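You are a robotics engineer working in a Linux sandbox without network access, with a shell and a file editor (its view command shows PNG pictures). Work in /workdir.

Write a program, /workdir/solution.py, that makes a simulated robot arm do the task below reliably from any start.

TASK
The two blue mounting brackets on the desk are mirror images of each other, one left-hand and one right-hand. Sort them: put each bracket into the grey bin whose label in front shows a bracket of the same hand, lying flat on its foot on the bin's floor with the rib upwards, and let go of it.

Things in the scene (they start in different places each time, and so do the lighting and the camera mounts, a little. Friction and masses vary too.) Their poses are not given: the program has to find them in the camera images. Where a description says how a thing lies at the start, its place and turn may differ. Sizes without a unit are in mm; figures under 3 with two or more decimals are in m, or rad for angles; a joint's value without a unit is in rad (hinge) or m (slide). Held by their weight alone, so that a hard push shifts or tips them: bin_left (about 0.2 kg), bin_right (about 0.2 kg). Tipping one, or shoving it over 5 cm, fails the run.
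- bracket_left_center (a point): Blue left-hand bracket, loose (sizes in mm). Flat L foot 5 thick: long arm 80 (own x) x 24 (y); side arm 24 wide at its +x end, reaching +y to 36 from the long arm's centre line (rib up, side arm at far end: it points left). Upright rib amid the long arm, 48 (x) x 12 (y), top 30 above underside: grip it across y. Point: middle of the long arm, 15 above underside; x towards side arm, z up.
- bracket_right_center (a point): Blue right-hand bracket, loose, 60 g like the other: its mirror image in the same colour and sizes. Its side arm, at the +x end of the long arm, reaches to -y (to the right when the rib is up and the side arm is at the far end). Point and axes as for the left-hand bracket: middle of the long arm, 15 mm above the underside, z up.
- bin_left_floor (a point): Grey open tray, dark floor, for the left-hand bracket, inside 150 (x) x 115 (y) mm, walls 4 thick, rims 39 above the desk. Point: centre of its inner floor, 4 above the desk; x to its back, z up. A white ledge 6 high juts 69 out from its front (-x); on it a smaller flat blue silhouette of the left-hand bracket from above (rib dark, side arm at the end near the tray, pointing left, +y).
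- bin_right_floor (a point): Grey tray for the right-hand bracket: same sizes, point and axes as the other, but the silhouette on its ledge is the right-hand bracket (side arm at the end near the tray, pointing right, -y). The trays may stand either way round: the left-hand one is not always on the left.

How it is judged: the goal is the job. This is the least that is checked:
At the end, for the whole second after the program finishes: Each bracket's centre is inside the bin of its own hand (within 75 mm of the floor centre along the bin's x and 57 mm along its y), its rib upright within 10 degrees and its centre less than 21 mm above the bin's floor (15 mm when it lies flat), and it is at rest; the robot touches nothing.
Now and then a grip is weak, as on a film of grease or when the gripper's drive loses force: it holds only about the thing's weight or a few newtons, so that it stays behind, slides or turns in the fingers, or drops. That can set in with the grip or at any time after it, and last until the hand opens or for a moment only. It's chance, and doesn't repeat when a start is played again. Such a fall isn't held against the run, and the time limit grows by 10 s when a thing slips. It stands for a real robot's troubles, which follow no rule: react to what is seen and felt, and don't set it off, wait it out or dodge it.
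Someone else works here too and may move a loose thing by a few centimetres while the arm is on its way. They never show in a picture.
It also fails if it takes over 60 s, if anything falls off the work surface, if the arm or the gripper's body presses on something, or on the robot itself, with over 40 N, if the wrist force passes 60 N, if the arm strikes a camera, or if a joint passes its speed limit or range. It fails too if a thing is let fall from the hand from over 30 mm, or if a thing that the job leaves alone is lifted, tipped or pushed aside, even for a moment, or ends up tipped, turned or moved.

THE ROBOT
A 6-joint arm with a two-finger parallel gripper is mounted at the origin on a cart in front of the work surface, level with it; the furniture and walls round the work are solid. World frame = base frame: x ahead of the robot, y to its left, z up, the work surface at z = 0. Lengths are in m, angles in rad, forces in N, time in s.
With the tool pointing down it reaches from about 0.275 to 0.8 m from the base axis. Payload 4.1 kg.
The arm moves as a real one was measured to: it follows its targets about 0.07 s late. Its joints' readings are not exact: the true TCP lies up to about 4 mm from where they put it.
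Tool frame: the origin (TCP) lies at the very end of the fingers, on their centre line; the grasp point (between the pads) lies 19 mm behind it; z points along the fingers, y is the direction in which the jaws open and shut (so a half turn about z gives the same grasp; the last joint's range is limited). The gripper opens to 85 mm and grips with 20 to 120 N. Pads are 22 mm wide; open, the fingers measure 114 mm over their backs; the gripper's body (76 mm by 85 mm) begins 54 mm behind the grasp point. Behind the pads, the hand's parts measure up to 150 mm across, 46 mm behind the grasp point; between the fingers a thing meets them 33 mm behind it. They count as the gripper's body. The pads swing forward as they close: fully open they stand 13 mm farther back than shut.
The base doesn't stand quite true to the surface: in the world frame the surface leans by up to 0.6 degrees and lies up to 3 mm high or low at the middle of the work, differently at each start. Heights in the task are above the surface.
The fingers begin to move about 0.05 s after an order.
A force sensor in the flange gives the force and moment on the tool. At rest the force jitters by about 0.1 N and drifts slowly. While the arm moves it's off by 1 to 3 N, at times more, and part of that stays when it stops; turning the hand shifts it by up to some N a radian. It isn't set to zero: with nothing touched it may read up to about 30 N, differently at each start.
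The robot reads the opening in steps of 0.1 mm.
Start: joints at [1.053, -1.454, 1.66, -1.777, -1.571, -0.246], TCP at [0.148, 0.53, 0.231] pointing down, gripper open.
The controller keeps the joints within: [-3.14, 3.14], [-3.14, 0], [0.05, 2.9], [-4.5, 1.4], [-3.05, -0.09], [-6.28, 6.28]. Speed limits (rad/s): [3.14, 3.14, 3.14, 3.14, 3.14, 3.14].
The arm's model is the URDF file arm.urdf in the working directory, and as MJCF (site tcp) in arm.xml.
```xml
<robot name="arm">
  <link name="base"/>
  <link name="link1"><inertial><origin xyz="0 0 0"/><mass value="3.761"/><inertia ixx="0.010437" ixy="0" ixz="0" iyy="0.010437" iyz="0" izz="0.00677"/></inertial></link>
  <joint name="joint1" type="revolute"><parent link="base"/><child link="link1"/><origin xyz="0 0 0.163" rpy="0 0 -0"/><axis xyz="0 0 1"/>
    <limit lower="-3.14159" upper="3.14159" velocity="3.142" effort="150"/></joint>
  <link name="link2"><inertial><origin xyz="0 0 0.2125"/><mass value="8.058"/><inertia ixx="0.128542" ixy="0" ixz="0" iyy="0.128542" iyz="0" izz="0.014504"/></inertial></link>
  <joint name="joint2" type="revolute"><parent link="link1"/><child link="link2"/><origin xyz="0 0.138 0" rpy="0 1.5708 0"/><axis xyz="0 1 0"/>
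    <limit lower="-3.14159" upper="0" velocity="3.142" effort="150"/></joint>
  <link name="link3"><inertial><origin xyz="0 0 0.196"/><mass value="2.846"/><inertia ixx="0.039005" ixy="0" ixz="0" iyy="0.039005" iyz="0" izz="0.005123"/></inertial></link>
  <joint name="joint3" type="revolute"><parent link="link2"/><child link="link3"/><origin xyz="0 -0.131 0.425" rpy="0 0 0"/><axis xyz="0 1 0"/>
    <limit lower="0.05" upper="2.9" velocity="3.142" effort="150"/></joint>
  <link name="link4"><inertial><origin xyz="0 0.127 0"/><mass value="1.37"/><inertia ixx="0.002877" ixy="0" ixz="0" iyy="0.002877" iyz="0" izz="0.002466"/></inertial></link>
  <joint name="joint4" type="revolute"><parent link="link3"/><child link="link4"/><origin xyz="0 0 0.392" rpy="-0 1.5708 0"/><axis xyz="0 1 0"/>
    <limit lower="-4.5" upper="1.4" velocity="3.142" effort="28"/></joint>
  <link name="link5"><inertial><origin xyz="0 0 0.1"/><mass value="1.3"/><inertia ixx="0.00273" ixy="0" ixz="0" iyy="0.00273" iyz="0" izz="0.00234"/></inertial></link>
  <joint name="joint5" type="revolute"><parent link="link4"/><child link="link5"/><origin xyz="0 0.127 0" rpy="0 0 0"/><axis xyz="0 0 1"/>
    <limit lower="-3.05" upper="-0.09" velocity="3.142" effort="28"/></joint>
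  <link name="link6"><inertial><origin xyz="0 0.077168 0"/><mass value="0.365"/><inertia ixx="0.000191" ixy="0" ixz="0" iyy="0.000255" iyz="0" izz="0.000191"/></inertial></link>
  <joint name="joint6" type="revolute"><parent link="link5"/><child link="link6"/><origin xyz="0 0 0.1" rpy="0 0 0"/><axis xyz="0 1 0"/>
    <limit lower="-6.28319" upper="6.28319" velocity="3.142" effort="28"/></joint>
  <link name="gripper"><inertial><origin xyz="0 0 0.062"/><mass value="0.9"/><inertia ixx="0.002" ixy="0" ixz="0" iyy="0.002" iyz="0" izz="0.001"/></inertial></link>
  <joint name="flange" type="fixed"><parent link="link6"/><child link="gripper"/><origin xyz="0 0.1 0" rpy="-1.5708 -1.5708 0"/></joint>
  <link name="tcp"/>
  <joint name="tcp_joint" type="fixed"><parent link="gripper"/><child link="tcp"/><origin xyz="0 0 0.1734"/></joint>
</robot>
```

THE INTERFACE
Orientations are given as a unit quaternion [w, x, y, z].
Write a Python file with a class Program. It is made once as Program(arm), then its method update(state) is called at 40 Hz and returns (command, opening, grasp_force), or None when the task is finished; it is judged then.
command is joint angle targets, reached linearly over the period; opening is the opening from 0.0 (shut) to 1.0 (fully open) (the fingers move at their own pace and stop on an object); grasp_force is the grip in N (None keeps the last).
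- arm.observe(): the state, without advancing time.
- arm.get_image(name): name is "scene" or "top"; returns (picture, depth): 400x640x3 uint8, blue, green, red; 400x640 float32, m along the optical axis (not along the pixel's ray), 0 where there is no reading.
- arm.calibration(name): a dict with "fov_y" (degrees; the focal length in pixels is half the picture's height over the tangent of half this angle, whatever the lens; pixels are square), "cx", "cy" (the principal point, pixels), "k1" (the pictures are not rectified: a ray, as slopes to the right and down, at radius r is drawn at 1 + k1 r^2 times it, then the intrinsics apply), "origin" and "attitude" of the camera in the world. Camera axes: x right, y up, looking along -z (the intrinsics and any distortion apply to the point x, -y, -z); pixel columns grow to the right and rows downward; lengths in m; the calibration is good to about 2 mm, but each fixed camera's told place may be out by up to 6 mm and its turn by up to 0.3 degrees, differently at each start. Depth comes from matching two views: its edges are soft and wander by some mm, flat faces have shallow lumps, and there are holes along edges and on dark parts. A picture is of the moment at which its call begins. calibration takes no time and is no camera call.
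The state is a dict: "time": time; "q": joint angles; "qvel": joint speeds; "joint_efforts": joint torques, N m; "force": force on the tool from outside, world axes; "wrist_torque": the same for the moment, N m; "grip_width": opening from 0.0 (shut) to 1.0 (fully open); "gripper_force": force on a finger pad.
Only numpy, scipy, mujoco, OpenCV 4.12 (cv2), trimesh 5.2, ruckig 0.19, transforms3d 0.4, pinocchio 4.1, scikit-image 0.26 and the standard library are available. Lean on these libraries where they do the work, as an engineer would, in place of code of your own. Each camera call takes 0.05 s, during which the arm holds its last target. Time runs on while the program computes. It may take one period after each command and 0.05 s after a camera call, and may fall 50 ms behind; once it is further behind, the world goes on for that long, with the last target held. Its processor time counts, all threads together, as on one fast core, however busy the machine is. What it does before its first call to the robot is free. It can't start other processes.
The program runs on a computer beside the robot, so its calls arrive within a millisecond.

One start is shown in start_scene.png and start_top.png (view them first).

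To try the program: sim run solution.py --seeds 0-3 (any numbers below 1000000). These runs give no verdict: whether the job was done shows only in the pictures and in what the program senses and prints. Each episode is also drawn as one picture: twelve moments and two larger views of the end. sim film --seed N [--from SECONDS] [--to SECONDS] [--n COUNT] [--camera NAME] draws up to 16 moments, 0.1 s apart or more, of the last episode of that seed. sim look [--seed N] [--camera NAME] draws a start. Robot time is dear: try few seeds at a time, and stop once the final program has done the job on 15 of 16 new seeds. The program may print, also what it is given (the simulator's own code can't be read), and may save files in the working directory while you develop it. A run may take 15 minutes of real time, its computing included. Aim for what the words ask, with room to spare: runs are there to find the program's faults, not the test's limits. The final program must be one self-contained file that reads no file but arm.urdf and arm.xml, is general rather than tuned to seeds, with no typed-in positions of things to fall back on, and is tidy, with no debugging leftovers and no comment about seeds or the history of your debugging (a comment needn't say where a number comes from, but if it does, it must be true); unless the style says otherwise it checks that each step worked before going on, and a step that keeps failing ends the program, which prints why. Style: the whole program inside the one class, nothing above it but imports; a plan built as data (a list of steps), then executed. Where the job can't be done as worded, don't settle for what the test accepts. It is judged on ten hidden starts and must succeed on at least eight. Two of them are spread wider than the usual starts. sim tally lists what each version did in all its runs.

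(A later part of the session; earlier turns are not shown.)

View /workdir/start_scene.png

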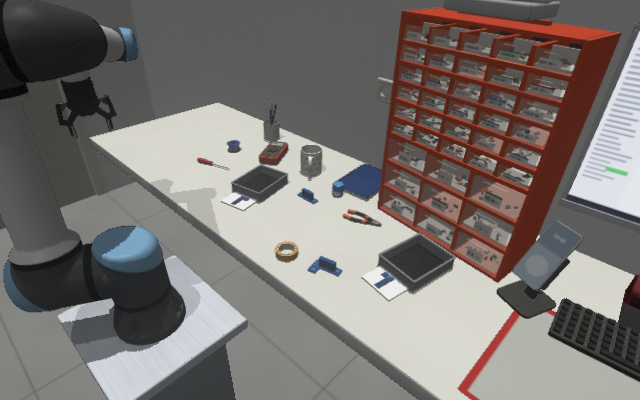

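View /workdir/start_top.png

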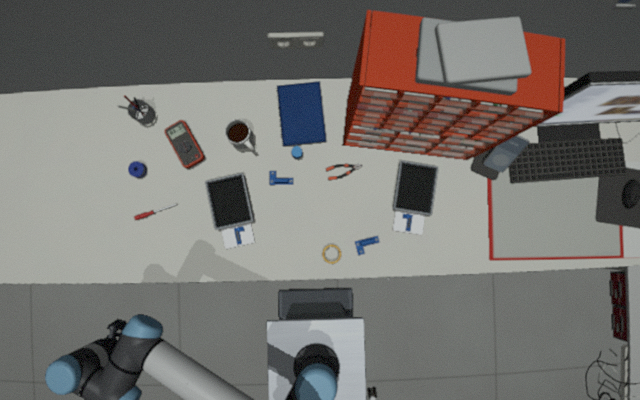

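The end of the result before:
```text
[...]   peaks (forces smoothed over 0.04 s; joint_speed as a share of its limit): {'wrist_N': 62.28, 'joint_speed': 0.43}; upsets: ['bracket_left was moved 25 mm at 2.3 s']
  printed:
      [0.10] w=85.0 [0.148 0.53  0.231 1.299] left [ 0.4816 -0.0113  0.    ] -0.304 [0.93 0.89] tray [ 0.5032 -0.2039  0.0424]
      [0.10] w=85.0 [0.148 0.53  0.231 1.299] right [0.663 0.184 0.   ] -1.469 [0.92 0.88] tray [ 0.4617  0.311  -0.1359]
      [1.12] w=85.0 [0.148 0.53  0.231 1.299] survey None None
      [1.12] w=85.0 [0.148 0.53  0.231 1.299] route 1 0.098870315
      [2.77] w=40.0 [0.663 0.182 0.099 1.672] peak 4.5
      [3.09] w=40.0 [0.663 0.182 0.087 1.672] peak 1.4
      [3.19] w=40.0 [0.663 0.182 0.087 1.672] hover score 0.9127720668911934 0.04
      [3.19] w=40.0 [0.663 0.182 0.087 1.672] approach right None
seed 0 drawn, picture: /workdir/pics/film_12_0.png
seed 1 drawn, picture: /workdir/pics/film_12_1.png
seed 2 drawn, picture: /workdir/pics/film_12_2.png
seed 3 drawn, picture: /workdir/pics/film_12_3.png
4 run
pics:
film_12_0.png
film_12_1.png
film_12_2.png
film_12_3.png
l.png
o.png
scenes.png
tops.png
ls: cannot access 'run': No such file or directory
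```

View /workdir/pics/film_12_3.png

View /workdir/pics/film_12_1.png

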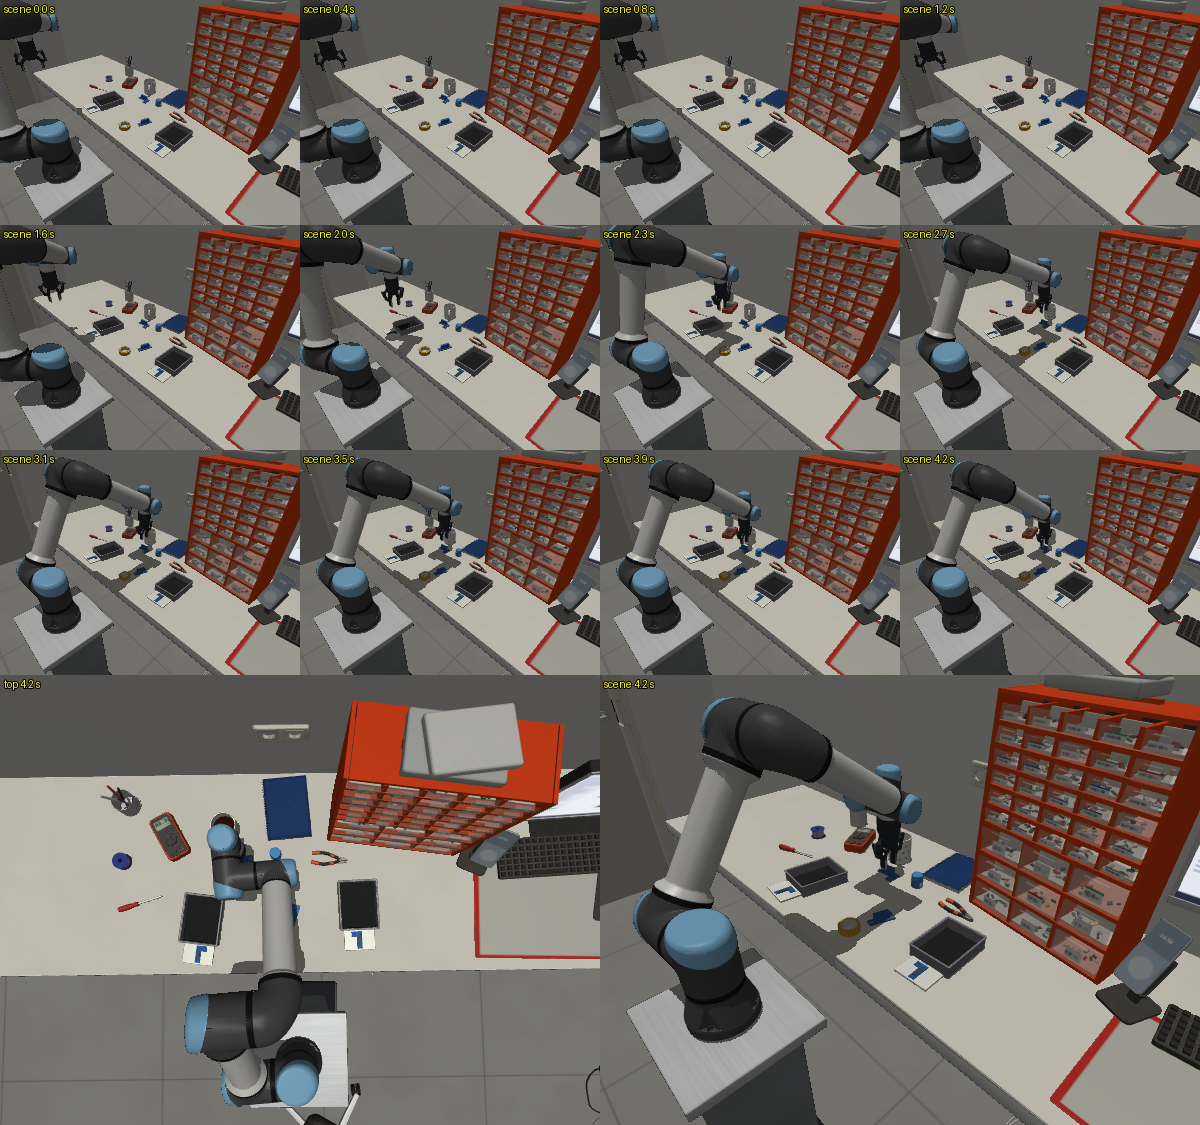

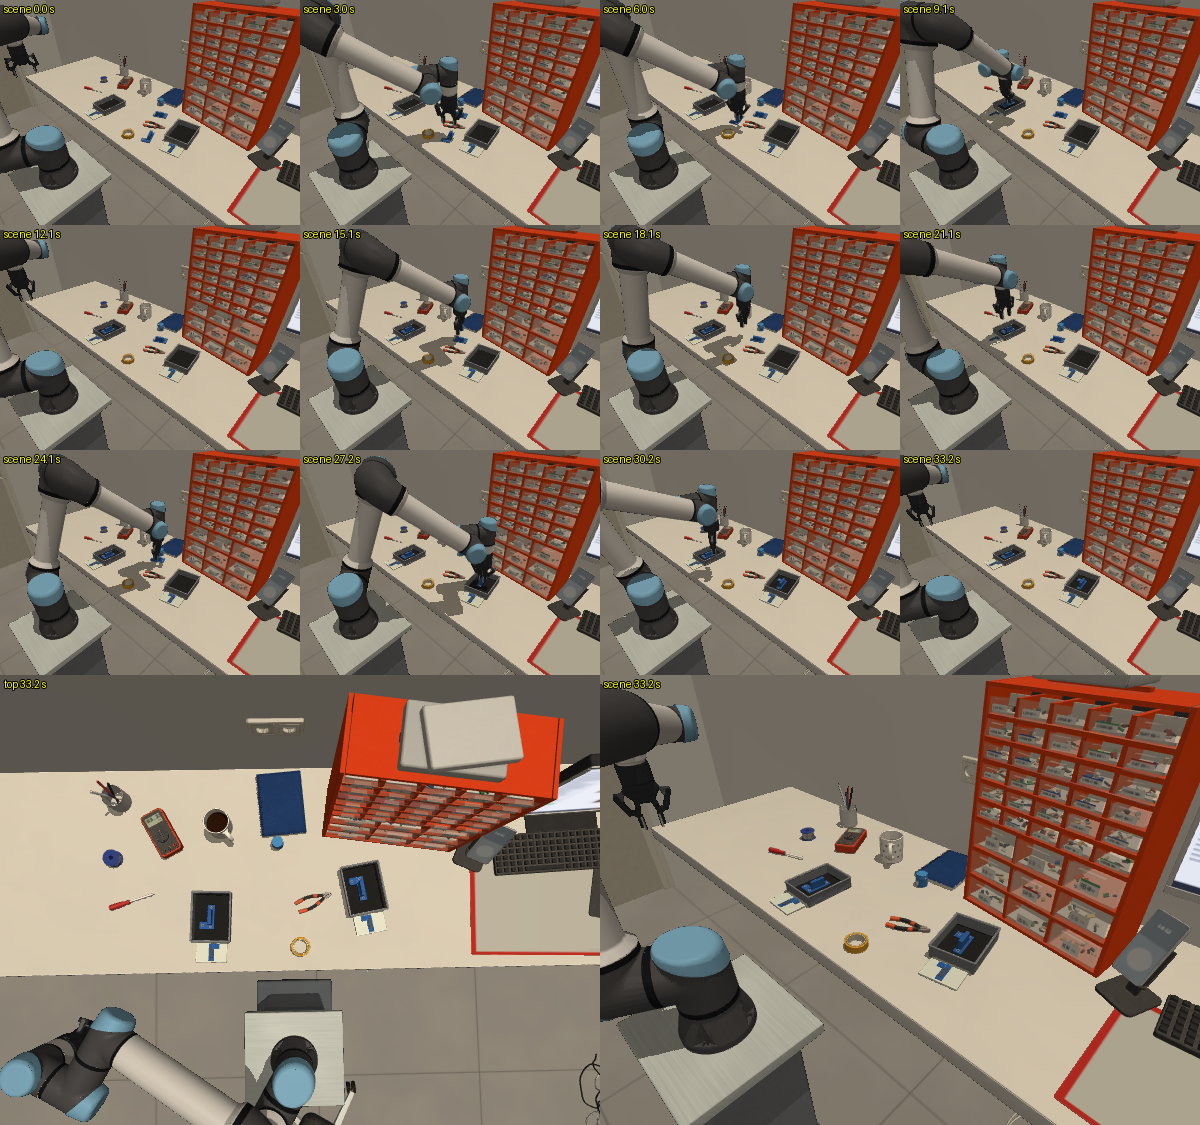

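```bash
cd /workdir; cat > solution.py <<'E'
import itertools
from types import SimpleNamespace

import cv2
import mujoco
import numpy as np
import ruckig
from scipy import optimize
from scipy.spatial import cKDTree
from scipy.spatial.transform import Rotation


class Program:
    """Sorts the left- and right-hand brackets into the trays labelled with their hand.

    The plan is a list of (step, hand). Each step is a generator that yields one command per
    period and returns None, or the reason why it failed.

    Poses are 4x4 matrices in the desk frame: the world frame, levelled so that the desk is z = 0.
    A bracket's origin is on its underside, amid the long arm. A "tool" is (x, y, z, yaw, pitch,
    roll) of the finger tips, with z pointing back up the fingers and the jaws moving along y.
    Units are m, rad, N and s.
    """

    PERIOD = 0.025
    MAX_FAILURES = 4
    HANDS = {"left": 1, "right": -1}
    SORT_STEPS = ("approach", "grasp", "lift", "carry", "set_down", "release", "withdraw", "survey", "confirm")
    RECOVERY_STEPS = ("let_go", "withdraw", "survey")

    # The left-hand bracket as boxes (low corner, high corner): long arm, side arm, rib.
    BRACKET = np.array([[[-40, -12, 0], [40, 12, 5]],
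                        [[16, 12, 0], [40, 36, 5]],
                        [[-24, -6, 5], [24, 6, 30]]]) / 1000
    # (pitch, roll) of the left-hand bracket when propped on something, or tipped over.
    ATTITUDES = ((0, 0), (0.55, 0), (-0.55, 0), (0, 0.6), (0, -0.6), (0, 1.8), (0, -2.45), (0, np.pi))
    LABEL_SCALE = 0.7
    LABEL_PLACE = np.array([-0.113, 0.0, 0.006])  # in the tray's frame
    TRAY_INSIDE = np.array([0.075, 0.0575])  # half sizes
    TRAY_WALL = 0.004
    TRAY_FLOOR = 0.004
    TRAY_RIM = 0.039

    REACH = (0.275, 0.80)
    SHOULDER_OFFSET = 0.134
    JOINT_RATE = 2.2
    STROKE = 0.085
    GRIP_FORCE = 30.0
    TIP_HEIGHT = 0.012  # of the finger tips over the underside of a gripped bracket
    HANG = 0.048  # the farthest that a bracket can hang below the tips after slipping
    HOVER = 0.055
    MARGIN = 0.014  # room wanted between the hand and other things
    MAX_TILT = 0.8

    # (speed, acceleration, force at which the move is broken off)
    FREE = (0.55, 1.6, 25.0)
    LOADED = (0.28, 0.9, 20.0)
    CAREFUL = (0.07, 0.5, 8.0)
    SLOW = (0.025, 0.3, 8.0)
    CREEP = (0.008, 0.3, 8.0)

    WINDOW = 24  # half size in pixels of the patch in which a silhouette is compared

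    def __init__(self, arm):
        self.arm = arm
        self.model = mujoco.MjModel.from_xml_path("arm.xml")
        self.data = mujoco.MjData(self.model)
        self.cameras = {name: self.make_camera(arm.calibration(name)) for name in ("top", "scene")}
        self.state = arm.observe()
        self.joints = np.array(self.state["q"])
        position, rotation = self.forward(self.joints)
        self.lookout = np.array([*position, self.yaw(rotation), 0.0, 0.0])
        self.tool = self.lookout.copy()
        self.opening = self.STROKE
        self.desk = np.eye(4)
        self.views, self.trays, self.brackets = {}, {}, {}
        self.obstacles = None
        self.grip = None
        self.held = None  # the bracket's pose in the tool's frame, while one is held
        self.routine = self.execute()

    def update(self, state):
        self.state = state
        return next(self.routine, None)

    # ---------------------------------------------------------------- plan

    def build_plan(self):
        """The steps still needed: upright brackets first, then the nearer one."""
        def order(hand):
            pose = self.brackets[hand].pose
            return pose[2, 2] < 0.99, np.linalg.norm(pose[:2, 3] - self.lookout[:2])

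        hands = sorted((hand for hand in self.HANDS if not self.is_sorted(hand)), key=order)
        return [(step, hand) for hand in hands for step in self.SORT_STEPS]

    def execute(self):
        plan = [("survey", None)]
        failures = {}
        while plan:
            step, hand = plan.pop(0)
            problem = yield from getattr(self, step)(hand)
            self.dbg(step, hand, problem)
            if problem:
                print(f"{self.state['time']:.1f} s: {step} failed: {problem}")
                failures[step, hand] = failures.get((step, hand), 0) + 1
                if failures[step, hand] >= self.MAX_FAILURES:
                    yield from self.let_go(hand)
                    print(f"Giving up, as {step} keeps failing: {problem}")
                    return
                plan = [(name, hand) for name in self.RECOVERY_STEPS]
            if not plan:
                plan = self.build_plan()
        print(f"Both brackets lie in their trays after {self.state['time']:.1f} s.")

    def dbg(self, *a):
        pass

    # ---------------------------------------------------------------- steps

    def survey(self, _):
        """Find the trays, the brackets and all that is in the way, with the arm out of view."""
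        yield from self.wait(0.1)
        if not self.trays:
            for name in self.cameras:
                self.level_camera(name)
        self.views = {name: self.look(name, 3) for name in self.cameras}
        problem = None if self.trays else self.find_trays()
        problem = problem or self.find_brackets()
        yield self.command()
        return problem

    def approach(self, hand):
        """Hover over the bracket and see that nothing was moved meanwhile."""
        self.map_obstacles(without=hand)
        self.grip = self.choose_grip(hand)
        if self.grip is None:
            return f"the {hand}-hand bracket has tipped over, so that its rib is out of reach"
        self.opening = self.grip.opening
        problem = yield from self.travel(self.raised(self.grip.tool, self.HOVER), self.FREE)
        if problem:
            return problem
        yield from self.wait(0.1)
        view = self.look("scene", 1)
        yield self.command()
        for other, bracket in self.brackets.items():
            here = self.agreement(view, self.solid(other), bracket.pose)
            self.dbg('hover', other, here, bracket.scene_match)
            if other == hand:
                moved = here < bracket.scene_match - 0.15
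            else:
                moved = (np.linalg.norm(bracket.pose[:2, 3] - self.tool[:2]) < 0.12
                         and self.slide(view, self.solid(other), bracket.pose, 16)[0] > here + 0.2)
            if moved:
                return f"the {other}-hand bracket was moved"

    def grasp(self, hand):
        tight = self.grip.room < 0.005
        for height, pace in ((0.028, self.SLOW if tight else self.CAREFUL), (0.0, self.SLOW)):
            problem = yield from self.move(self.raised(self.grip.tool, height), pace)
            if problem:
                return problem
        yield from self.set_opening(0.0)
        if abs(self.width() - self.grip.width) > 0.004:
            return f"the fingers closed to {self.width() * 1000:.0f} mm, which is not the rib"
        self.held = np.linalg.inv(self.tool_pose(self.tool)) @ self.brackets[hand].pose

    def lift(self, _):
        height = max(self.TRAY_RIM + self.HANG + 0.005 - self.tool[2], 0.04)
        return (yield from self.move(self.raised(self.tool, height), self.LOADED))

    def carry(self, hand):
        """Bring the bracket over its tray, following up if either has shifted."""
        for _ in range(self.MAX_FAILURES):
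            target = self.place_tool(hand)
            target[2] = self.TRAY_RIM + self.HANG + 0.005
            problem = yield from self.travel(target, self.LOADED)
            if problem:
                return problem
            yield from self.wait(0.1)
            view = self.look("scene", 1)
            tray, cover = self.fit_tray(view, self.trays[hand])
            self.dbg('tray shift', (tray - self.trays[hand]).round(4), cover)
            tray_moved = cover > 0.5 and np.linalg.norm(tray[:2] - self.trays[hand][:2]) > 0.012
            if tray_moved:
                self.trays[hand] = tray
            turned = self.track_held(hand, view)
            yield self.command()
            if not (tray_moved or turned):
                return None
        return "the tray or the held bracket keeps shifting"

    def set_down(self, hand):
        """Lower the bracket, ever slower, until the tray's floor is felt."""
        touch = self.tool.copy()
        touch[2] += self.TRAY_FLOOR - self.apply(self.tool_pose(self.tool) @ self.held, self.solid(hand))[..., 2].min()
        for height, pace in ((0.025, self.CAREFUL), (0.004, self.SLOW), (-0.025, self.CREEP)):
            stopped = yield from self.move(self.raised(touch, height), pace)
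            if self.held is None:
                return stopped
            if stopped:
                self.dbg('touch at', self.tool[2] - touch[2])
                return None
        return "the tray's floor was not felt"

    def release(self, _):
        self.held = None
        yield from self.set_opening(min(self.grip.width + 0.02, self.grip.opening))
        if self.width() < self.grip.width + 0.005:
            return "the fingers did not open"

    def let_go(self, hand):
        """Open the hand after a failure; a bracket that is still held is set down first."""
        if self.held is not None:
            yield from self.move(np.array([*self.tool[:2], 0.008, *self.tool[3:]]), self.SLOW)
        if self.opening == 0.0:
            yield from self.release(hand)

    def withdraw(self, hand):
        if np.allclose(self.tool, self.lookout):
            return None
        problem = yield from self.move(self.raised(self.tool, max(0.085 - self.tool[2], 0.02)), self.LOADED)
        return problem or (yield from self.travel(self.lookout, self.FREE))

    def confirm(self, hand):
        yield self.command()
        if not self.is_sorted(hand):
            return f"the {hand}-hand bracket is not lying flat in its tray"

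    # ---------------------------------------------------------------- geometry

    @staticmethod
    def pose(position, yaw=0.0, pitch=0.0, roll=0.0):
        matrix = np.eye(4)
        matrix[:3, :3] = Rotation.from_euler("ZYX", [yaw, pitch, roll]).as_matrix()
        matrix[:3, 3] = position
        return matrix

    @staticmethod
    def apply(pose, points):
        return points @ pose[:3, :3].T + pose[:3, 3]

    @staticmethod
    def local(pose, points):
        return (points - pose[:3, 3]) @ pose[:3, :3]

    @staticmethod
    def yaw(pose):
        return np.arctan2(pose[1, 0], pose[0, 0])

    @staticmethod
    def raised(tool, height):
        return tool + [0, 0, height, 0, 0, 0]

    def tool_pose(self, tool):
        return self.pose(tool[:3], *tool[3:])

    def as_tool(self, pose):
        """A pose as a tool, with the yaw within half a turn of the present one."""
        yaw, pitch, roll = Rotation.from_matrix(pose[:3, :3]).as_euler("ZYX")
        return np.array([*pose[:3, 3], self.tool[3] + (yaw - self.tool[3] + np.pi) % (2 * np.pi) - np.pi, pitch, roll])

    def tray_pose(self, tray):
        return self.pose([tray[0], tray[1], 0.0], tray[2])

    def solid(self, hand):
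        """The corners of the bracket's boxes."""
        corners = np.array([list(itertools.product(*box.T)) for box in self.BRACKET])
        return corners * [1, self.HANDS[hand], 1]

    def label(self, hand):
        return self.solid(hand)[:2] * [self.LABEL_SCALE, self.LABEL_SCALE, 0]

    def beyond_wall(self, tray, points):
        """How far points lie outside the inner faces of a tray's walls."""
        return np.max(np.abs(self.local(self.tray_pose(tray), points)[..., :2]) - self.TRAY_INSIDE, axis=-1)

    def is_sorted(self, hand):
        pose = self.brackets[hand].pose
        return (pose[2, 2] > np.cos(0.1) and pose[2, 3] < self.TRAY_FLOOR + 0.004
                and self.beyond_wall(self.trays[hand], self.apply(pose, self.solid(hand))).max() < self.TRAY_WALL)

    # ---------------------------------------------------------------- room for the hand

    def map_obstacles(self, without):
        """Collect what stands on the desk, other than the bracket to be picked."""
        points = self.views["top"].points[self.views["top"].points[..., 2] > 0.010]
        points = points[(points[:, 0] > 0.28) & (np.hypot(points[:, 0], points[:, 1]) < 0.95)]
        inside = self.local(self.brackets[without].pose, points) * [1, self.HANDS[without], 1]
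        own = [np.all((inside > low - 0.009) & (inside < high + [0.009, 0.009, 0.014]), axis=1)
               for low, high in self.BRACKET]
        # Depth rounds thin things off, so the rims are added at their known height.
        outline = (self.TRAY_INSIDE + self.TRAY_WALL / 2) * [[1, 1], [1, -1], [-1, -1], [-1, 1]]
        rim = np.linspace(outline, np.roll(outline, 1, axis=0), 30).reshape(-1, 2)
        rim = np.column_stack([rim, np.full(len(rim), self.TRAY_RIM)])
        points = np.vstack([points[~np.any(own, axis=0)]]
                           + [self.apply(self.tray_pose(tray), rim) for tray in self.trays.values()])
        self.obstacles = SimpleNamespace(points=points, tree=cKDTree(points[:, :2]))

    def room(self, tool, opening, loaded=False):
        """The gap between each part of the hand and the nearest obstacle; negative if they overlap."""
        jaw = opening / 2
        # Each part is a box that reaches up the hand: half size in x and y, height of its bottom.
        parts = [[0.011, jaw + 0.015, 0.0], [0.014, jaw + 0.024, 0.030], [0.020, jaw + 0.033, 0.042],
                 [0.020, max(jaw + 0.033, 0.062), 0.062], [0.020, 0.075, 0.082], [0.038, 0.043, 0.073],
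                 [0.058, 0.058, 0.200]]
        if loaded:
            parts.append([0.045, 0.040, self.MARGIN - self.HANG])
        parts = np.array(parts) * [1, 1, -1]
        reach = 0.11 + 0.3 * np.abs(tool[4:]).max()
        points = self.obstacles.points[self.obstacles.tree.query_ball_point(tool[:2], reach)]
        if len(points) < 2:
            return np.full(len(parts), np.inf)
        points = self.local(self.tool_pose(tool), points)
        beyond = np.column_stack([np.abs(points[:, :2]), -points[:, 2]]) - parts[:, None]
        gaps = np.linalg.norm(np.maximum(beyond, 0), axis=2) + np.minimum(beyond.max(axis=2), 0)
        return np.partition(gaps, 1, axis=1)[:, 1]

    def crowding(self, gaps):
        return np.sum(np.maximum(1 - gaps / self.MARGIN, 0) ** 2)

    def grip_options(self):
        """(drawback, tool pose in the bracket's frame, opening, width of the rib between the pads)."""
        rib_length, rib_width, _ = self.BRACKET[2, 1] - self.BRACKET[2, 0]
        options = []
        for shift, lean, (spare, drawback) in itertools.product(
                (0.0, -0.011, 0.009), (0.0, 0.25, -0.25, 0.5, -0.5),
                ((0.034, 0.0), (0.027, 0.05), (0.021, 0.2))):
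            tips = [0.002 + shift, 0.0, self.TIP_HEIGHT + 0.008 * abs(lean)]
            options.append((drawback + 10 * abs(shift) + 0.4 * abs(lean), self.pose(tips, 0.0, lean),
                            rib_width + spare, rib_width))
        for lean in (0.0, 0.25, -0.25):
            tips = [0.0, 0.0, self.TIP_HEIGHT + 0.008 * abs(lean)]
            options.append((0.8 + 0.4 * abs(lean), self.pose(tips, np.pi / 2, lean), rib_length + 0.026, rib_length))
        return sorted(options, key=lambda option: option[0])

    def choose_grip(self, hand):
        """The plainest grip on the rib that leaves the hand room, or None if it can't be reached."""
        best = None
        for drawback, offset, opening, width in self.grip_options():
            if best and drawback > best.cost:
                break
            pose = self.brackets[hand].pose @ offset
            tilt = np.arccos(np.clip(pose[2, 2], -1, 1))
            if tilt > self.MAX_TILT:
                continue
            tool = min((self.as_tool(pose @ self.pose([0, 0, 0], turn)) for turn in (0, np.pi)),
                       key=lambda option: abs(option[3] - self.tool[3] + 0.6))
            heights = (0.0, 0.025, self.HOVER) if tilt > 0.01 else (0.0,)
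            gaps = np.min([self.room(self.raised(tool, height), opening) for height in heights], axis=0)
            cost = drawback + 0.5 * tilt ** 2 + self.crowding(gaps)
            if best is None or cost < best.cost:
                best = SimpleNamespace(cost=cost, tool=tool, opening=opening, width=width, room=gaps.min())
        self.dbg('grip', best)
        return best

    def place_tool(self, hand):
        """The tool that lays the held bracket lengthwise in the middle of its tray."""
        options = []
        for turn in (0, np.pi):
            pose = (self.tray_pose(self.trays[hand]) @ self.pose([0, 0, self.TRAY_FLOOR], turn)
                    @ self.pose([0, -0.005 * self.HANDS[hand], 0]) @ np.linalg.inv(self.held))
            tool = self.as_tool(pose)
            tool[4:] = np.clip(tool[4:], -0.55, 0.55)
            gaps = np.minimum(*(self.room(self.raised(tool, height), self.grip.width + 0.02) for height in (0, 0.07)))
            options.append((self.crowding(gaps) + 0.1 * abs(tool[3] - self.tool[3]), tool))
        return min(options, key=lambda option: option[0])[1]

    def find_route(self, target):
        """Waypoints that cross the desk over low things and round tall ones, or None."""
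        start, loaded = self.tool, self.held is not None
        opening = max(self.opening, self.width())
        wanted = np.minimum(self.MARGIN, np.minimum(self.room(start, opening, loaded),
                                                    self.room(target, opening, loaded))) - 0.003
        nearest = min(0.3, np.hypot(*start[:2]), np.hypot(*target[:2])) - 0.005
        middle = (start + target) / 2
        for level, radius in itertools.product((0.0, 0.11, 0.16, 0.23), (None, 0.5, 0.38)):
            via = [np.array([*(middle[:2] * radius / np.hypot(*middle[:2])), *middle[2:]])] if radius else []
            route = [self.raised(tool, max(level - tool[2], 0)) for tool in [start, *via, target]]
            samples = np.vstack([np.linspace(a, b, 2 + int(np.linalg.norm(b[:3] - a[:3]) / 0.02))
                                 for a, b in zip(route, route[1:])])
            if np.hypot(samples[:, 0], samples[:, 1]).min() > nearest and all(
                    np.all(self.room(tool, opening, loaded) > wanted) for tool in samples):
                self.dbg('route', level, radius, wanted.min())
                return route + [target]
        return None

    # ---------------------------------------------------------------- cameras

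    @staticmethod
    def make_camera(calibration):
        focal = 200 / np.tan(np.radians(calibration["fov_y"]) / 2)
        centre = np.array([calibration["cx"], calibration["cy"]])
        drawn = (np.moveaxis(np.mgrid[:400, :640][::-1], 0, -1) - centre) / focal
        slopes = drawn
        for _ in range(6):
            slopes = drawn / (1 + calibration["k1"] * np.sum(slopes ** 2, axis=-1, keepdims=True))
        pose = np.eye(4)
        pose[:3, :3] = Rotation.from_quat(np.roll(calibration["attitude"], -1)).as_matrix() * [1, -1, -1]
        pose[:3, 3] = calibration["origin"]
        rays = np.dstack([slopes, np.ones((400, 640))]).astype(np.float32)
        return SimpleNamespace(focal=focal, centre=centre, k1=calibration["k1"], rays=rays,
                               told=pose, pose=pose, desk=np.eye(4))

    def project(self, camera, points):
        seen = self.local(camera.pose, points)
        slopes = seen[..., :2] / seen[..., 2:]
        return slopes * (1 + camera.k1 * np.sum(slopes ** 2, axis=-1, keepdims=True)) * camera.focal + camera.centre

    def on_level(self, camera, pixel, height):
        """Where the ray through a pixel meets a level plane."""
        column, row = np.clip(np.round(pixel).astype(int), 0, [639, 399])
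        ray = camera.pose[:3, :3] @ camera.rays[row, column]
        return camera.pose[:3, 3] + ray * (height - camera.pose[2, 3]) / ray[2]

    def within_reach(self, points):
        radius = np.hypot(points[..., 0], points[..., 1])
        return (points[..., 0] > 0.2) & (radius > self.REACH[0]) & (radius < self.REACH[1])

    def look(self, name, frames):
        """Average some pictures into a point cloud and a soft mask of what is blue."""
        camera = self.cameras[name]
        pictures, depths = zip(*[self.arm.get_image(name) for _ in range(frames)])
        picture = np.mean(pictures, axis=0, dtype=np.float32)
        readings = np.count_nonzero(depths, axis=0).astype(np.float32)
        depth = np.sum(depths, axis=0) / np.maximum(readings, 1)
        points = cv2.transform(camera.rays * depth[..., None], camera.pose[:3])
        points[readings == 0] = np.nan
        sparse = points[::4, ::4]
        bare = self.within_reach(sparse) & (np.abs(sparse[..., 2]) < 0.015)
        picture /= np.median(picture[::4, ::4][bare], axis=0)
        # The scene camera sees shaded faces too, so there the colour counts for more than the brightness.
        blueness = (picture[..., 0] - picture[..., 2]) / (picture[..., 0] + picture[..., 2]
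                                                          + (0.3 if name == "scene" else 2.0))
        strong = np.percentile(blueness[blueness > 0.3 * np.percentile(blueness, 99.9)], 80)
        blue = np.clip((blueness / strong - 0.2) / 0.25, 0, 1).astype(np.float32)
        screens = np.where((blue < 0.5) & (points[..., 2] > 0.012), depth, np.inf)
        return SimpleNamespace(camera=camera, points=points, bare=sparse[bare], blue=blue, screens=screens)

    def level_camera(self, name):
        """Fit the desk's plane and express the camera's pose relative to it."""
        camera = self.cameras[name]
        camera.pose = camera.told
        points = self.look(name, 1).bare
        design = np.column_stack([points[:, :2], np.ones(len(points))])
        keep = np.ones(len(points), bool)
        for _ in range(4):
            plane = np.linalg.lstsq(design[keep], points[keep, 2], rcond=None)[0]
            residual = points[:, 2] - design @ plane
            keep = np.abs(residual) < 2.2 * residual[keep].std()
        camera.desk = self.pose([0, 0, plane[2]], 0.0, -plane[0], plane[1])
        camera.pose = np.linalg.inv(camera.desk) @ camera.told

    def align_cameras(self, marks):
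        """Move each camera half way towards the other's view of some (boxes, pose) seen from the top."""
        top, scene = self.views["top"], self.views["scene"]
        shifts = []
        for boxes, pose in marks:
            score, seen = self.refine([scene], boxes, self.slide(scene, boxes, pose)[1], (0, 1))
            if score > 0.65:
                shifts.append((seen - pose)[:3, 3])
        shift = np.median(shifts, axis=0) / 2 if shifts else np.zeros(3)
        self.dbg('align', len(shifts), shift.round(4))
        for view, sign in ((top, 1), (scene, -1)):
            view.camera.pose = self.pose(sign * shift) @ view.camera.pose
            view.points += sign * shift
        self.desk = (top.camera.desk + scene.camera.desk) / 2

    # ---------------------------------------------------------------- silhouettes

    def silhouette(self, camera, boxes, pose):
        """Draw the boxes: the coverage per pixel, the pixels worth comparing and the patch's corner."""
        fine, size = 4, 2 * self.WINDOW
        pixels = self.project(camera, self.apply(pose, boxes))
        corner = np.round(pixels.mean(axis=(0, 1))).astype(int) - self.WINDOW
        canvas = np.zeros((size * fine, size * fine), np.uint8)
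        for box in ((pixels - corner + 0.5) * fine - 0.5) * 16:
            cv2.fillConvexPoly(canvas, cv2.convexHull(box.astype(np.int32)), 255, cv2.LINE_8, 4)
        shape = cv2.resize(canvas, (size, size), interpolation=cv2.INTER_AREA).astype(np.float32) / 255
        return shape, cv2.dilate(shape, np.ones((5, 5), np.uint8)), corner

    @staticmethod
    def patch(image, corner, size):
        rows = image.take(np.arange(size) + corner[1], axis=0, mode="clip")
        return rows.take(np.arange(size) + corner[0], axis=1, mode="clip")

    def agreement(self, view, boxes, pose):
        """1 if the blue in the picture is just the silhouette, 0 if there is no blue.

        Pixels in which something else stands in front count only mildly against the pose.
        """
        shape, weight, corner = self.silhouette(view.camera, boxes, pose)
        hidden = self.patch(view.screens, corner, len(shape)) < self.local(view.camera.pose, pose[:3, 3])[2] - 0.02
        error = np.where(hidden, 0.6 * shape, (self.patch(view.blue, corner, len(shape)) - shape) * weight)
        return 1 - float(np.sum(error ** 2) / np.sum(shape ** 2))

    def joint_agreement(self, views, boxes, pose):
        return np.mean([self.agreement(view, boxes, pose) for view in views])

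    def slide(self, view, boxes, pose, span=8):
        """Shift a pose, at its height, to where its silhouette matches best: (agreement, pose)."""
        shape, weight, corner = self.silhouette(view.camera, boxes, pose)
        errors = cv2.matchTemplate(self.patch(view.blue, corner - span, len(shape) + 2 * span), shape,
                                   cv2.TM_SQDIFF, mask=weight)
        error, _, place, _ = cv2.minMaxLoc(errors)
        pixel = self.project(view.camera, pose[:3, 3])
        moved = pose.copy()
        moved[:3, 3] += (self.on_level(view.camera, pixel + place - span, pose[2, 3])
                         - self.on_level(view.camera, pixel, pose[2, 3]))
        return 1 - float(error / np.sum(shape ** 2)), moved

    def refine(self, views, boxes, pose, axes=(0, 1, 5)):
        """Polish a pose along its own axes (shifts x, y, z, then turns about them): (agreement, pose)."""
        def varied(values):
            step, change = np.zeros(6), np.eye(4)
            step[list(axes)] = values
            change[:3, :3], change[:3, 3] = cv2.Rodrigues(step[3:] * 0.15)[0], step[:3] * 0.004
            return pose @ change

        count = len(axes)
        best = optimize.minimize(
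            lambda values: -self.joint_agreement(views, boxes, varied(values)),
            np.zeros(count), method="Nelder-Mead",
            options={"initial_simplex": np.vstack([np.eye(count), np.full(count, -0.5)]),
                     "xatol": 0.05, "fatol": 0.002, "maxfev": 30 * count})
        return -best.fun, varied(best.x)

    def search(self, view, boxes, place):
        """The best level pose of the boxes near a place, at any yaw: (agreement, pose)."""
        trials = [self.slide(view, boxes, self.pose(place, yaw), 12) for yaw in np.arange(24) * np.pi / 12]
        score, pose = max(trials, key=lambda trial: trial[0])
        return self.refine([view], boxes, pose) if score > 0.5 else (score, pose)

    # ---------------------------------------------------------------- finding things

    def blue_places(self):
        """The middles of the blue blobs within reach that are about a bracket's size."""
        top = self.views["top"]
        _, blobs, stats, centres = cv2.connectedComponentsWithStats((top.blue > 0.5).astype(np.uint8))
        places = []
        for index in np.flatnonzero((stats[:, cv2.CC_STAT_AREA] > 35) & (stats[:, cv2.CC_STAT_AREA] < 900)):
            heights = top.points[blobs == index, 2]
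            heights = heights[np.isfinite(heights)]
            place = self.on_level(top.camera, centres[index], heights.mean() if len(heights) else 0.0)
            if self.within_reach(place) and place[2] < 0.08:
                places.append(place)
        return places

    def find_trays(self):
        """A tray is a label's silhouette with a ring of walls behind it."""
        top = self.views["top"]
        found = {}
        for place in self.blue_places():
            fits = {hand: self.search(top, self.label(hand), [*place[:2], self.LABEL_PLACE[2]])
                    for hand in self.HANDS}
            hand = max(fits, key=lambda name: fits[name][0])
            score, pose = fits[hand]
            if score > found.get(hand, (0.55,))[0]:
                guess = np.append(self.apply(pose, -self.LABEL_PLACE)[:2], self.yaw(pose))
                tray, cover = self.fit_tray(top, guess)
                self.dbg('label', hand, [round(float(f[0]), 2) for f in fits.values()], (tray - guess).round(3), cover)
                if cover > 0.7 and np.linalg.norm(tray[:2] - guess[:2]) < 0.015:
                    found[hand] = score, pose, tray
        if len(found) < len(self.HANDS):
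            return "a tray for each hand is not to be seen"
        self.trays = {hand: found[hand][2] for hand in self.HANDS}
        self.align_cameras([(self.label(hand), found[hand][1]) for hand in self.HANDS])

    def fit_tray(self, view, guess):
        """Fit (x, y, yaw) to the points at wall height; also the share of the walls that is seen."""
        heights = view.points[..., 2]
        points = view.points[(heights > 0.017) & (heights < self.TRAY_RIM + 0.006) & (view.blue < 0.2)]
        points = points[self.beyond_wall(guess, points) < 0.045]
        if len(points) < 50:
            return guess, 0.0

        def off_wall(tray):
            return self.beyond_wall(tray, points) - self.TRAY_WALL / 2

        tray = guess
        for scale in (0.015, 0.004):
            tray = optimize.least_squares(off_wall, tray, loss="cauchy", f_scale=scale, x_scale=[1, 1, 10],
                                          max_nfev=15).x
        walls = points[np.abs(off_wall(tray)) < 0.005, :2] - tray[:2]
        sectors = np.histogram(np.arctan2(walls[:, 1], walls[:, 0]), 24, (-np.pi, np.pi))[0]
        return tray, np.mean(sectors > 1)

    def find_brackets(self):
        top, scene = self.views["top"], self.views["scene"]
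        self.trays = {hand: self.fit_tray(top, tray)[0] for hand, tray in self.trays.items()}
        places = self.blue_places()
        if not places:
            return "nothing blue is to be seen"
        fits = {hand: self.fit_flat(hand, places) for hand in self.HANDS}
        for hand in sorted(fits, key=lambda name: -fits[name][0]):
            score, pose = fits[hand]
            self.dbg('flat', hand, round(score, 2))
            if score < 0.82 or self.on_wall(hand, pose):
                score, pose = max((score + 0.04, pose), self.fit_askew(hand, places), key=lambda fit: fit[0])
            if score < 0.65:
                return f"the {hand}-hand bracket is not to be seen"
            places = [place for place in places if np.linalg.norm(place[:2] - pose[:2, 3]) > 0.015] or places
            self.brackets[hand] = SimpleNamespace(pose=pose, scene_match=self.agreement(scene, self.solid(hand), pose))
            self.dbg(hand, self.as_tool(pose).round(3), round(score, 2), self.brackets[hand].scene_match, 'tray', self.trays[hand].round(3))

    def on_wall(self, hand, pose):
        corners = self.apply(pose, self.solid(hand))
        return any(self.beyond_wall(tray, corners).min() < 0 and self.beyond_wall(tray, corners).max() > self.TRAY_WALL
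                   for tray in self.trays.values())

    def fit_flat(self, hand, places):
        """The best pose of a bracket standing on the desk or on a tray's floor: (agreement, pose)."""
        fits = []
        for place in places:
            in_tray = any(self.beyond_wall(tray, place) < 0 for tray in self.trays.values())
            fits.append(self.search(self.views["top"], self.solid(hand), [*place[:2], self.TRAY_FLOOR * in_tray]))
        return self.refine(self.views.values(), self.solid(hand), max(fits, key=lambda fit: fit[0])[1])

    def fit_askew(self, hand, places):
        """The best pose of a bracket that may lean or lie any way up: (agreement, pose)."""
        views, boxes = self.views.values(), self.solid(hand)
        middle = self.pose([0, 0, -0.012])
        trials = []
        for place, (pitch, roll) in itertools.product(places, self.ATTITUDES):
            poses = [self.pose(place, yaw, pitch, roll * self.HANDS[hand]) @ middle for yaw in np.arange(16) * np.pi / 8]
            slid = sorted((self.slide(self.views["top"], boxes, pose) for pose in poses), key=lambda fit: -fit[0])
            trials += [pose for _, pose in slid[:2]]
        trials.sort(key=lambda pose: -self.joint_agreement(views, boxes, pose))
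        best = max((self.refine(views, boxes, pose, range(6)) for pose in trials[:5]), key=lambda fit: fit[0])
        return self.refine(views, boxes, best[1], range(6))

    def track_held(self, hand, view):
        """Whether the bracket has slid or turned between the pads; if so, its new pose is noted."""
        tool, boxes = self.tool_pose(self.tool), self.solid(hand)
        expected, _ = self.refine([view], boxes, tool @ self.held, (0, 1))
        pivot = np.array([0, 0, 0.008])
        trials = [self.pose(pivot, 0.0, turn) @ self.pose([along, 0, drop] - pivot) @ self.held
                  for turn, along, drop in itertools.product(np.arange(-5, 6) * 0.25, (-0.012, 0, 0.012), (0, -0.01))]
        held = max(trials, key=lambda trial: self.agreement(view, boxes, tool @ trial))
        score, _ = self.refine([view], boxes, tool @ held, (0, 1))
        turn = Rotation.from_matrix(held[:3, :3] @ self.held[:3, :3].T).magnitude()
        self.dbg('held', round(expected, 2), round(score, 2), round(turn, 2), (held - self.held)[:3, 3].round(3))
        if score > expected + 0.1 and turn > 0.2:
            self.held = held
            return True
        return False

    # ---------------------------------------------------------------- arm

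    def forward(self, joints):
        self.data.qpos[:] = joints
        mujoco.mj_kinematics(self.model, self.data)
        mujoco.mj_comPos(self.model, self.data)
        site = self.data.site("tcp")
        return site.xpos.copy(), site.xmat.reshape(3, 3).copy()

    def aim(self, tool):
        """Set the joint targets, near the present ones, that put the finger tips at a tool."""
        goal = self.desk @ self.tool_pose(tool) @ np.diag([1, -1, -1, 1])
        joints, jacobian = self.joints.copy(), np.zeros((6, 6))
        for _ in range(3):
            position, rotation = self.forward(joints)
            error = np.append(goal[:3, 3] - position, Rotation.from_matrix(goal[:3, :3] @ rotation.T).as_rotvec())
            mujoco.mj_jacSite(self.model, self.data, jacobian[:3], jacobian[3:], self.model.site("tcp").id)
            joints += np.linalg.solve(jacobian.T @ jacobian + 1e-5 * np.eye(6), jacobian.T @ error)
        self.tool, self.joints = tool, joints

    def width(self):
        return self.state["grip_width"] * self.STROKE

    def command(self):
        return self.joints, self.opening / self.STROKE, self.GRIP_FORCE

    def wait(self, seconds):
        for _ in range(round(seconds / self.PERIOD)):
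            yield self.command()

    def set_opening(self, opening):
        """Order an opening and wait until the fingers stand still."""
        self.opening = opening
        yield from self.wait(0.15)
        for _ in range(20):
            before = self.width()
            yield from self.wait(0.075)
            if abs(self.width() - before) < 0.0003:
                return

    def travel(self, target, pace):
        route = self.find_route(target)
        if route is None:
            return "no free way across the desk was found"
        yield self.command()
        for waypoint in route:
            problem = yield from self.move(waypoint, pace)
            if problem:
                return problem

    def move(self, target, pace):
        """Move in a straight line; stop, and say why, on contact or if the bracket is lost."""
        speed, acceleration, force_limit = pace
        start, change = self.tool, target - self.tool
        distance, turn = np.linalg.norm(change[:3]), np.linalg.norm(change[3:])
        if distance + turn < 1e-4:
            return None
        # The base turns fastest where the line passes nearest to it, and the wrist has to undo that.
        nearest = np.linalg.norm(np.linspace(start[:2], target[:2], 20), axis=1).min()
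        swing = np.linalg.norm(change[:2]) / np.sqrt(nearest ** 2 - self.SHOULDER_OFFSET ** 2)
        generator, progress, sample = ruckig.Ruckig(1, self.PERIOD), ruckig.InputParameter(1), ruckig.OutputParameter(1)
        progress.target_position = [1.0]
        progress.max_velocity = [1 / max(distance / speed, (turn + swing) / self.JOINT_RATE)]
        progress.max_acceleration = [1 / max(distance / acceleration, turn / 5.0)]
        progress.max_jerk = [12 * progress.max_acceleration[0]]

        unloaded = np.array(self.state["force"])
        problem, working = None, True
        peak = 0
        while working:
            working = generator.update(progress, sample) == ruckig.Result.Working
            sample.pass_to_input(progress)
            self.aim(start + change * sample.new_position[0])
            yield self.command()
            if problem:
                continue
            force = np.linalg.norm(self.state["force"] - unloaded)
            peak = max(peak, force)
            if force > force_limit:
                problem = f"the hand met a force of {force:.0f} N"
                if speed <= self.CAREFUL[0]:
                    # The arm trails its targets, so stepping back along the line relieves it at once.
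                    self.aim(self.tool - change * sample.new_velocity[0] * 0.125)
                    yield from self.wait(0.1)
                    self.dbg('contact', force, self.state["force"] - unloaded)
                    return problem
            elif self.held is not None and self.width() < self.grip.width - 0.006:
                self.held = None
                problem = "the bracket slipped out of the fingers"
            if problem:
                progress.control_interface = ruckig.ControlInterface.Velocity
                progress.max_acceleration = [2 * progress.max_acceleration[0]]
                progress.max_jerk = [3 * progress.max_jerk[0]]
        self.dbg('peak', round(peak, 1))
        return problem
E
cat > mk.py <<'E'
# builds a verbose copy of the solution that also records its pictures
import sys
s=open('solution.py').read().replace('class Program:','class Base:')
s+='''

import pickle,os
class Rec:
    def __init__(s,a): s.a=a; s.log=[]
    def calibration(s,n): return s.a.calibration(n)
    def observe(s): return s.a.observe()
    def get_image(s,n):
        r=s.a.get_image(n); s.log.append((n,r)); return r
class Program(Base):
    def __init__(s,arm):
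        s.snaps=[]
        super().__init__(Rec(arm))
        s.tag='%d'%(1e5*arm.calibration('top')['origin'][0]); print('tag',s.tag)
    def dbg(s,*a):
        print(f"  [{s.state['time']:.2f}] w={s.width()*1000:.1f}", s.tool.round(3), *[round(x,3) if isinstance(x,float) else x for x in a])
    def update(s,st):
        r=super().update(st)
        if r is None:
            pickle.dump(dict(log=s.arm.log,top_cal=s.arm.calibration('top'),scene_cal=s.arm.calibration('scene'),q=s.joints),open(f'data/r{s.tag}.pkl','wb'))
        return r
'''
if len(sys.argv)>1: s+=open(sys.argv[1]).read()
open('dev.py','w').write(s)
E
cat > off.py <<'E'
import sys,time,itertools
from lib import *
from solution import Program
np.set_printoptions(suppress=True,linewidth=200,precision=3)
class Arm:
    def __init__(s,d): s.d=d; s.i={n:itertools.cycle(d[n]) for n in('top','scene')}
    def calibration(s,n): return s.d[n+'_cal']
    def observe(s): return s.d['st']
    def get_image(s,n): return next(s.i[n])
def run(g):
    try:
        while 1: next(g)
    except StopIteration as e: return e.value
if __name__=='__main__':
  cv2.setNumThreads(1)
  for k in sys.argv[1:]:
    p=Program(Arm(load(k))); p.dbg=lambda *a:print('  ',*a); t=time.process_time()
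    print(k,'->',run(p.survey(None)),round(time.process_time()-t,2))
    for h in p.HANDS:
        t=time.process_time(); p.tool=p.lookout; p.held=None; p.map_obstacles(h); g=p.grip=p.choose_grip(h); p.opening=g.opening; p.find_route(p.raised(g.tool,p.HOVER))
        p.held=np.linalg.inv(p.tool_pose(g.tool))@p.brackets[h].pose; p.tool=g.tool.copy(); p.tool[2]=.092; tg=p.place_tool(h); print('   place',tg); tg[2]=.092; p.opening=0; p.state['grip_width']=.13; p.find_route(tg); print('   t',time.process_time()-t)
E
OMP_NUM_THREADS=1 python off.py 0 1 2 3 4 5 6 7 | grep -v flat
```

```text
   label left [0.64, 0.61] [0. 0. 0.] 0.0
   label right [0.68, 0.69] [0. 0. 0.] 0.0
   label right [0.65, 0.92] [ 0.002 -0.     0.004] 1.0
   label left [0.95, 0.7] [-0.     0.001 -0.022] 1.0
   align 2 [-0.004  0.001  0.   ]
   right [ 0.559 -0.088  0.     3.16   0.     0.   ] 0.91 0.8921971246600151 tray [ 0.569 -0.323 -0.182]
   left [ 0.582  0.081  0.    -0.333  0.     0.   ] 0.9 0.9068601876497269 tray [ 0.525  0.372 -0.182]
0 -> None 0.91
   grip namespace(cost=np.float64(0.0), tool=array([ 0.584,  0.081,  0.012, -0.333,  0.   ,  0.   ]), opening=np.float64(0.046), width=np.float64(0.012), room=np.float64(0.05662378002175654))
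   route 0.0 None 0.011
   place [ 0.526  0.366  0.016 -0.182  0.     0.   ]
   route 0.0 None 0.011
   t 0.03912672000000006
   grip namespace(cost=np.float64(0.0), tool=array([ 0.557, -0.088,  0.012,  0.018,  0.   ,  0.   ]), opening=np.float64(0.046), width=np.float64(0.012), room=np.float64(0.0957924851718202))
   route 0.0 None 0.011
   place [ 0.566 -0.328  0.016 -0.182  0.     0.   ]
   route 0.0 None 0.011
   t 0.03501294899999996
   label left [0.56, 0.53] [0. 0. 0.] 0.0
   label left [0.63, 0.6] [0.03  0.016 0.05 ] 0.2916666666666667
   label left [0.6, 0.58] [0. 0. 0.] 0.0
   label left [0.94, 0.65] [ 0.003  0.    -0.002] 1.0
   label right [0.67, 0.92] [ 0.002 -0.001 -0.011] 1.0
   align 2 [0.001 0.005 0.   ]
   left [ 0.482 -0.011  0.    -0.31   0.     0.   ] 0.93 0.8908823952078819 tray [ 0.504 -0.203  0.034]
   right [ 0.663  0.184 -0.    -1.475  0.     0.   ] 0.92 0.8893689885735512 tray [ 0.462  0.312 -0.142]
1 -> None 1.04
   grip namespace(cost=np.float64(0.0), tool=array([ 0.484, -0.011,  0.012, -0.31 ,  0.   ,  0.   ]), opening=np.float64(0.046), width=np.float64(0.012), room=np.float64(0.07762146427172542))
   route 0.0 None 0.011
   place [ 0.506 -0.208  0.016  0.034  0.     0.   ]
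   route 0.0 None 0.011
   t 0.03798542000000005
   grip namespace(cost=np.float64(0.6327922231673843), tool=array([ 0.664,  0.173,  0.016,  1.667, -0.5  ,  0.   ]), opening=np.float64(0.039), width=np.float64(0.012), room=np.float64(0.009543623838690857))
   route 0.0 None 0.011
   place [ 0.474  0.315  0.02   3.    -0.5   -0.   ]
   route 0.0 None 0.000910818664076744
   t 0.3167113509999999
   label right [0.58, 0.62] [0. 0. 0.] 0.0
   label left [0.61, 0.6] [0. 0. 0.] 0.0
   label right [0.69, 0.91] [ 0.001 -0.001 -0.016] 1.0
   label left [0.93, 0.66] [0.002 0.001 0.022] 1.0
   align 2 [-0.002 -0.001  0.   ]
   left [0.483 0.036 0.    2.702 0.    0.   ] 0.95 0.9443290308117867 tray [ 0.493  0.304 -0.189]
   right [0.482 0.125 0.    2.626 0.    0.   ] 0.95 0.9484056085348129 tray [ 0.523 -0.168  0.074]
2 -> None 1.02
   grip namespace(cost=np.float64(0.0), tool=array([ 0.482,  0.037,  0.012, -0.439,  0.   ,  0.   ]), opening=np.float64(0.046), width=np.float64(0.012), room=np.float64(0.0330407368725322))
   route 0.0 None 0.011
   place [ 0.492  0.309  0.016 -0.189  0.     0.   ]
   route 0.0 None 0.011
   t 0.04103727399999979
   grip namespace(cost=np.float64(0.0), tool=array([ 0.48 ,  0.126,  0.012, -0.515,  0.   ,  0.   ]), opening=np.float64(0.046), width=np.float64(0.012), room=np.float64(0.03805122084439333))
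   route 0.0 None 0.011
   place [ 0.521 -0.173  0.016  0.074  0.     0.   ]
   route 0.0 None 0.011
   t 0.041829839000000035
   label left [0.6, 0.59] [0. 0. 0.] 0.0
   label left [0.66, 0.62] [-0.001 -0.149 -0.134] 0.4166666666666667
   label left [0.94, 0.65] [0.002 0.001 0.005] 1.0
   label right [0.68, 0.93] [-0.001  0.003 -0.001] 1.0
   align 2 [ 0.003 -0.004  0.   ]
   left [ 0.598 -0.033  0.    -1.152  0.     0.   ] 0.94 0.9276044890284538 tray [ 0.544 -0.232  0.176]
   right [ 0.423 -0.119  0.     3.564  0.     0.   ] 0.92 0.9080899879336357 tray [ 0.461  0.263 -0.051]
3 -> None 0.87
   grip namespace(cost=np.float64(0.0), tool=array([ 0.599, -0.035,  0.012,  1.989,  0.   ,  0.   ]), opening=np.float64(0.046), width=np.float64(0.012), room=np.float64(0.03834029213115945))
   route 0.0 None 0.011
   place [ 0.547 -0.236  0.016  3.318  0.     0.   ]
   route 0.0 None 0.011
   t 0.0430517410000002
   grip namespace(cost=np.float64(0.0), tool=array([ 0.421, -0.12 ,  0.012,  0.422,  0.   ,  0.   ]), opening=np.float64(0.046), width=np.float64(0.012), room=np.float64(0.024873004442776014))
   route 0.0 None 0.011
   place [ 0.458  0.258  0.016 -0.051  0.     0.   ]
   route 0.0 None 0.011
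   t 0.041296377000000106
   label right [0.6, 0.61] [0. 0. 0.] 0.0
   label right [0.58, 0.6] [0. 0. 0.] 0.0
   label left [0.9, 0.64] [0.003 0.003 0.033] 1.0
   label right [0.63, 0.92] [ 0.001  0.    -0.012] 1.0
   align 2 [0.001 0.001 0.   ]
   left [ 0.563 -0.113  0.    -0.675  0.     0.   ] 0.92 0.8865752965211868 tray [ 0.566 -0.338 -0.078]
   right [ 0.554  0.061  0.    -0.55   0.     0.   ] 0.9 0.8663100153207779 tray [ 0.539  0.321 -0.205]
4 -> None 1.01
   grip namespace(cost=np.float64(0.0), tool=array([ 0.565, -0.114,  0.012, -0.675,  0.   ,  0.   ]), opening=np.float64(0.046), width=np.float64(0.012), room=np.float64(0.048420445711838976))
   route 0.0 None 0.011
   place [ 0.567 -0.343  0.016 -0.078  0.     0.   ]
   route 0.0 None 0.011
   t 0.03582903199999965
   grip namespace(cost=np.float64(0.0), tool=array([ 0.556,  0.06 ,  0.012, -0.55 ,  0.   ,  0.   ]), opening=np.float64(0.046), width=np.float64(0.012), room=np.float64(0.07955501728917501))
   route 0.0 None 0.011
   place [ 0.542  0.325  0.016 -0.205  0.     0.   ]
   route 0.0 None 0.011
   t 0.0358044529999999
   label left [0.56, 0.55] [0. 0. 0.] 0.0
   label left [0.59, 0.58] [0. 0. 0.] 0.0
   label right [0.58, 0.6] [0. 0. 0.] 0.0
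   label right [0.58, 0.88] [ 0.002 -0.001 -0.02 ] 1.0
   label left [0.9, 0.62] [ 0.001  0.002 -0.01 ] 1.0
   align 2 [0.001 0.003 0.   ]
   right [ 0.527 -0.026  0.     3.866  0.     0.   ] 0.92 0.8786240592598915 tray [ 0.506 -0.201 -0.087]
   left [0.565 0.195 0.    3.311 0.    0.   ] 0.91 0.8997415974736214 tray [ 0.458  0.375 -0.062]
5 -> None 1.02
   grip namespace(cost=np.float64(0.0), tool=array([0.563, 0.194, 0.012, 0.17 , 0.   , 0.   ]), opening=np.float64(0.046), width=np.float64(0.012), room=np.float64(inf))
   route 0.0 None 0.011
   place [ 0.456  0.38   0.016 -0.062  0.     0.   ]
   route 0.0 None 0.011
   t 0.04011312
   grip namespace(cost=np.float64(0.0), tool=array([ 0.526, -0.027,  0.012,  0.725,  0.   ,  0.   ]), opening=np.float64(0.046), width=np.float64(0.012), room=np.float64(inf))
   route 0.0 None 0.011
   place [ 0.503 -0.206  0.016 -0.087  0.     0.   ]
   route 0.0 None 0.011
   t 0.0364005900000004
   label left [0.63, 0.59] [0. 0. 0.] 0.0
   label right [0.6, 0.63] [-0.005 -0.001 -0.187] 0.25
   label left [0.88, 0.62] [ 0.    -0.     0.006] 1.0
   label right [0.58, 0.86] [ 0.002 -0.002 -0.002] 1.0
   align 2 [ 0.001 -0.     0.   ]
   left [ 0.598  0.042  0.    -0.446  0.     0.   ] 0.92 0.9025703147053719 tray [ 0.508  0.223 -0.166]
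   right [ 0.515 -0.164  0.     3.016  0.     0.   ] 0.92 0.9035383239388466 tray [ 0.486 -0.342 -0.131]
6 -> None 1.07
   grip namespace(cost=np.float64(0.0), tool=array([ 0.6  ,  0.042,  0.012, -0.446,  0.   ,  0.   ]), opening=np.float64(0.046), width=np.float64(0.012), room=np.float64(0.054307979476172996))
   route 0.0 None 0.011
   place [ 0.509  0.217  0.016 -0.166  0.     0.   ]
   route 0.0 None 0.011
   t 0.044885301000000766
   grip namespace(cost=np.float64(0.0), tool=array([ 0.513, -0.163,  0.012, -0.125,  0.   ,  0.   ]), opening=np.float64(0.046), width=np.float64(0.012), room=np.float64(inf))
   route 0.0 None 0.011
   place [ 0.484 -0.347  0.016 -0.131  0.     0.   ]
   route 0.0 None 0.011
   t 0.038965160000000054
   label right [0.59, 0.62] [ 0.043 -0.017  0.025] 0.25
   label left [0.92, 0.65] [ 0.003 -0.001  0.003] 1.0
   label right [0.62, 0.65] [0. 0. 0.] 0.0
   label right [0.66, 0.93] [0.003 0.001 0.003] 1.0
   align 2 [-0.002  0.001  0.   ]
   left [ 0.427 -0.209  0.    -1.597  0.     0.   ] 0.92 0.8769951984286308 tray [ 0.561 -0.375 -0.106]
   right [ 0.613 -0.024  0.     2.871  0.     0.   ] 0.92 0.8807860165834427 tray [0.526 0.415 0.133]
7 -> None 1.04
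   grip namespace(cost=np.float64(0.0), tool=array([ 0.427, -0.211,  0.012,  1.545,  0.   ,  0.   ]), opening=np.float64(0.046), width=np.float64(0.012), room=np.float64(inf))
   route 0.0 None 0.011
   place [ 0.562 -0.38   0.016  3.036  0.     0.   ]
   route 0.0 None 0.011
   t 0.039543691000000436
   grip namespace(cost=np.float64(0.0), tool=array([ 0.611, -0.023,  0.012, -0.271,  0.   ,  0.   ]), opening=np.float64(0.046), width=np.float64(0.012), room=np.float64(0.07343296760926363))
   route 0.0 None 0.011
   place [0.524 0.409 0.016 0.133 0.    0.   ]
   route 0.0 None 0.011
   t 0.03936091499999961
```

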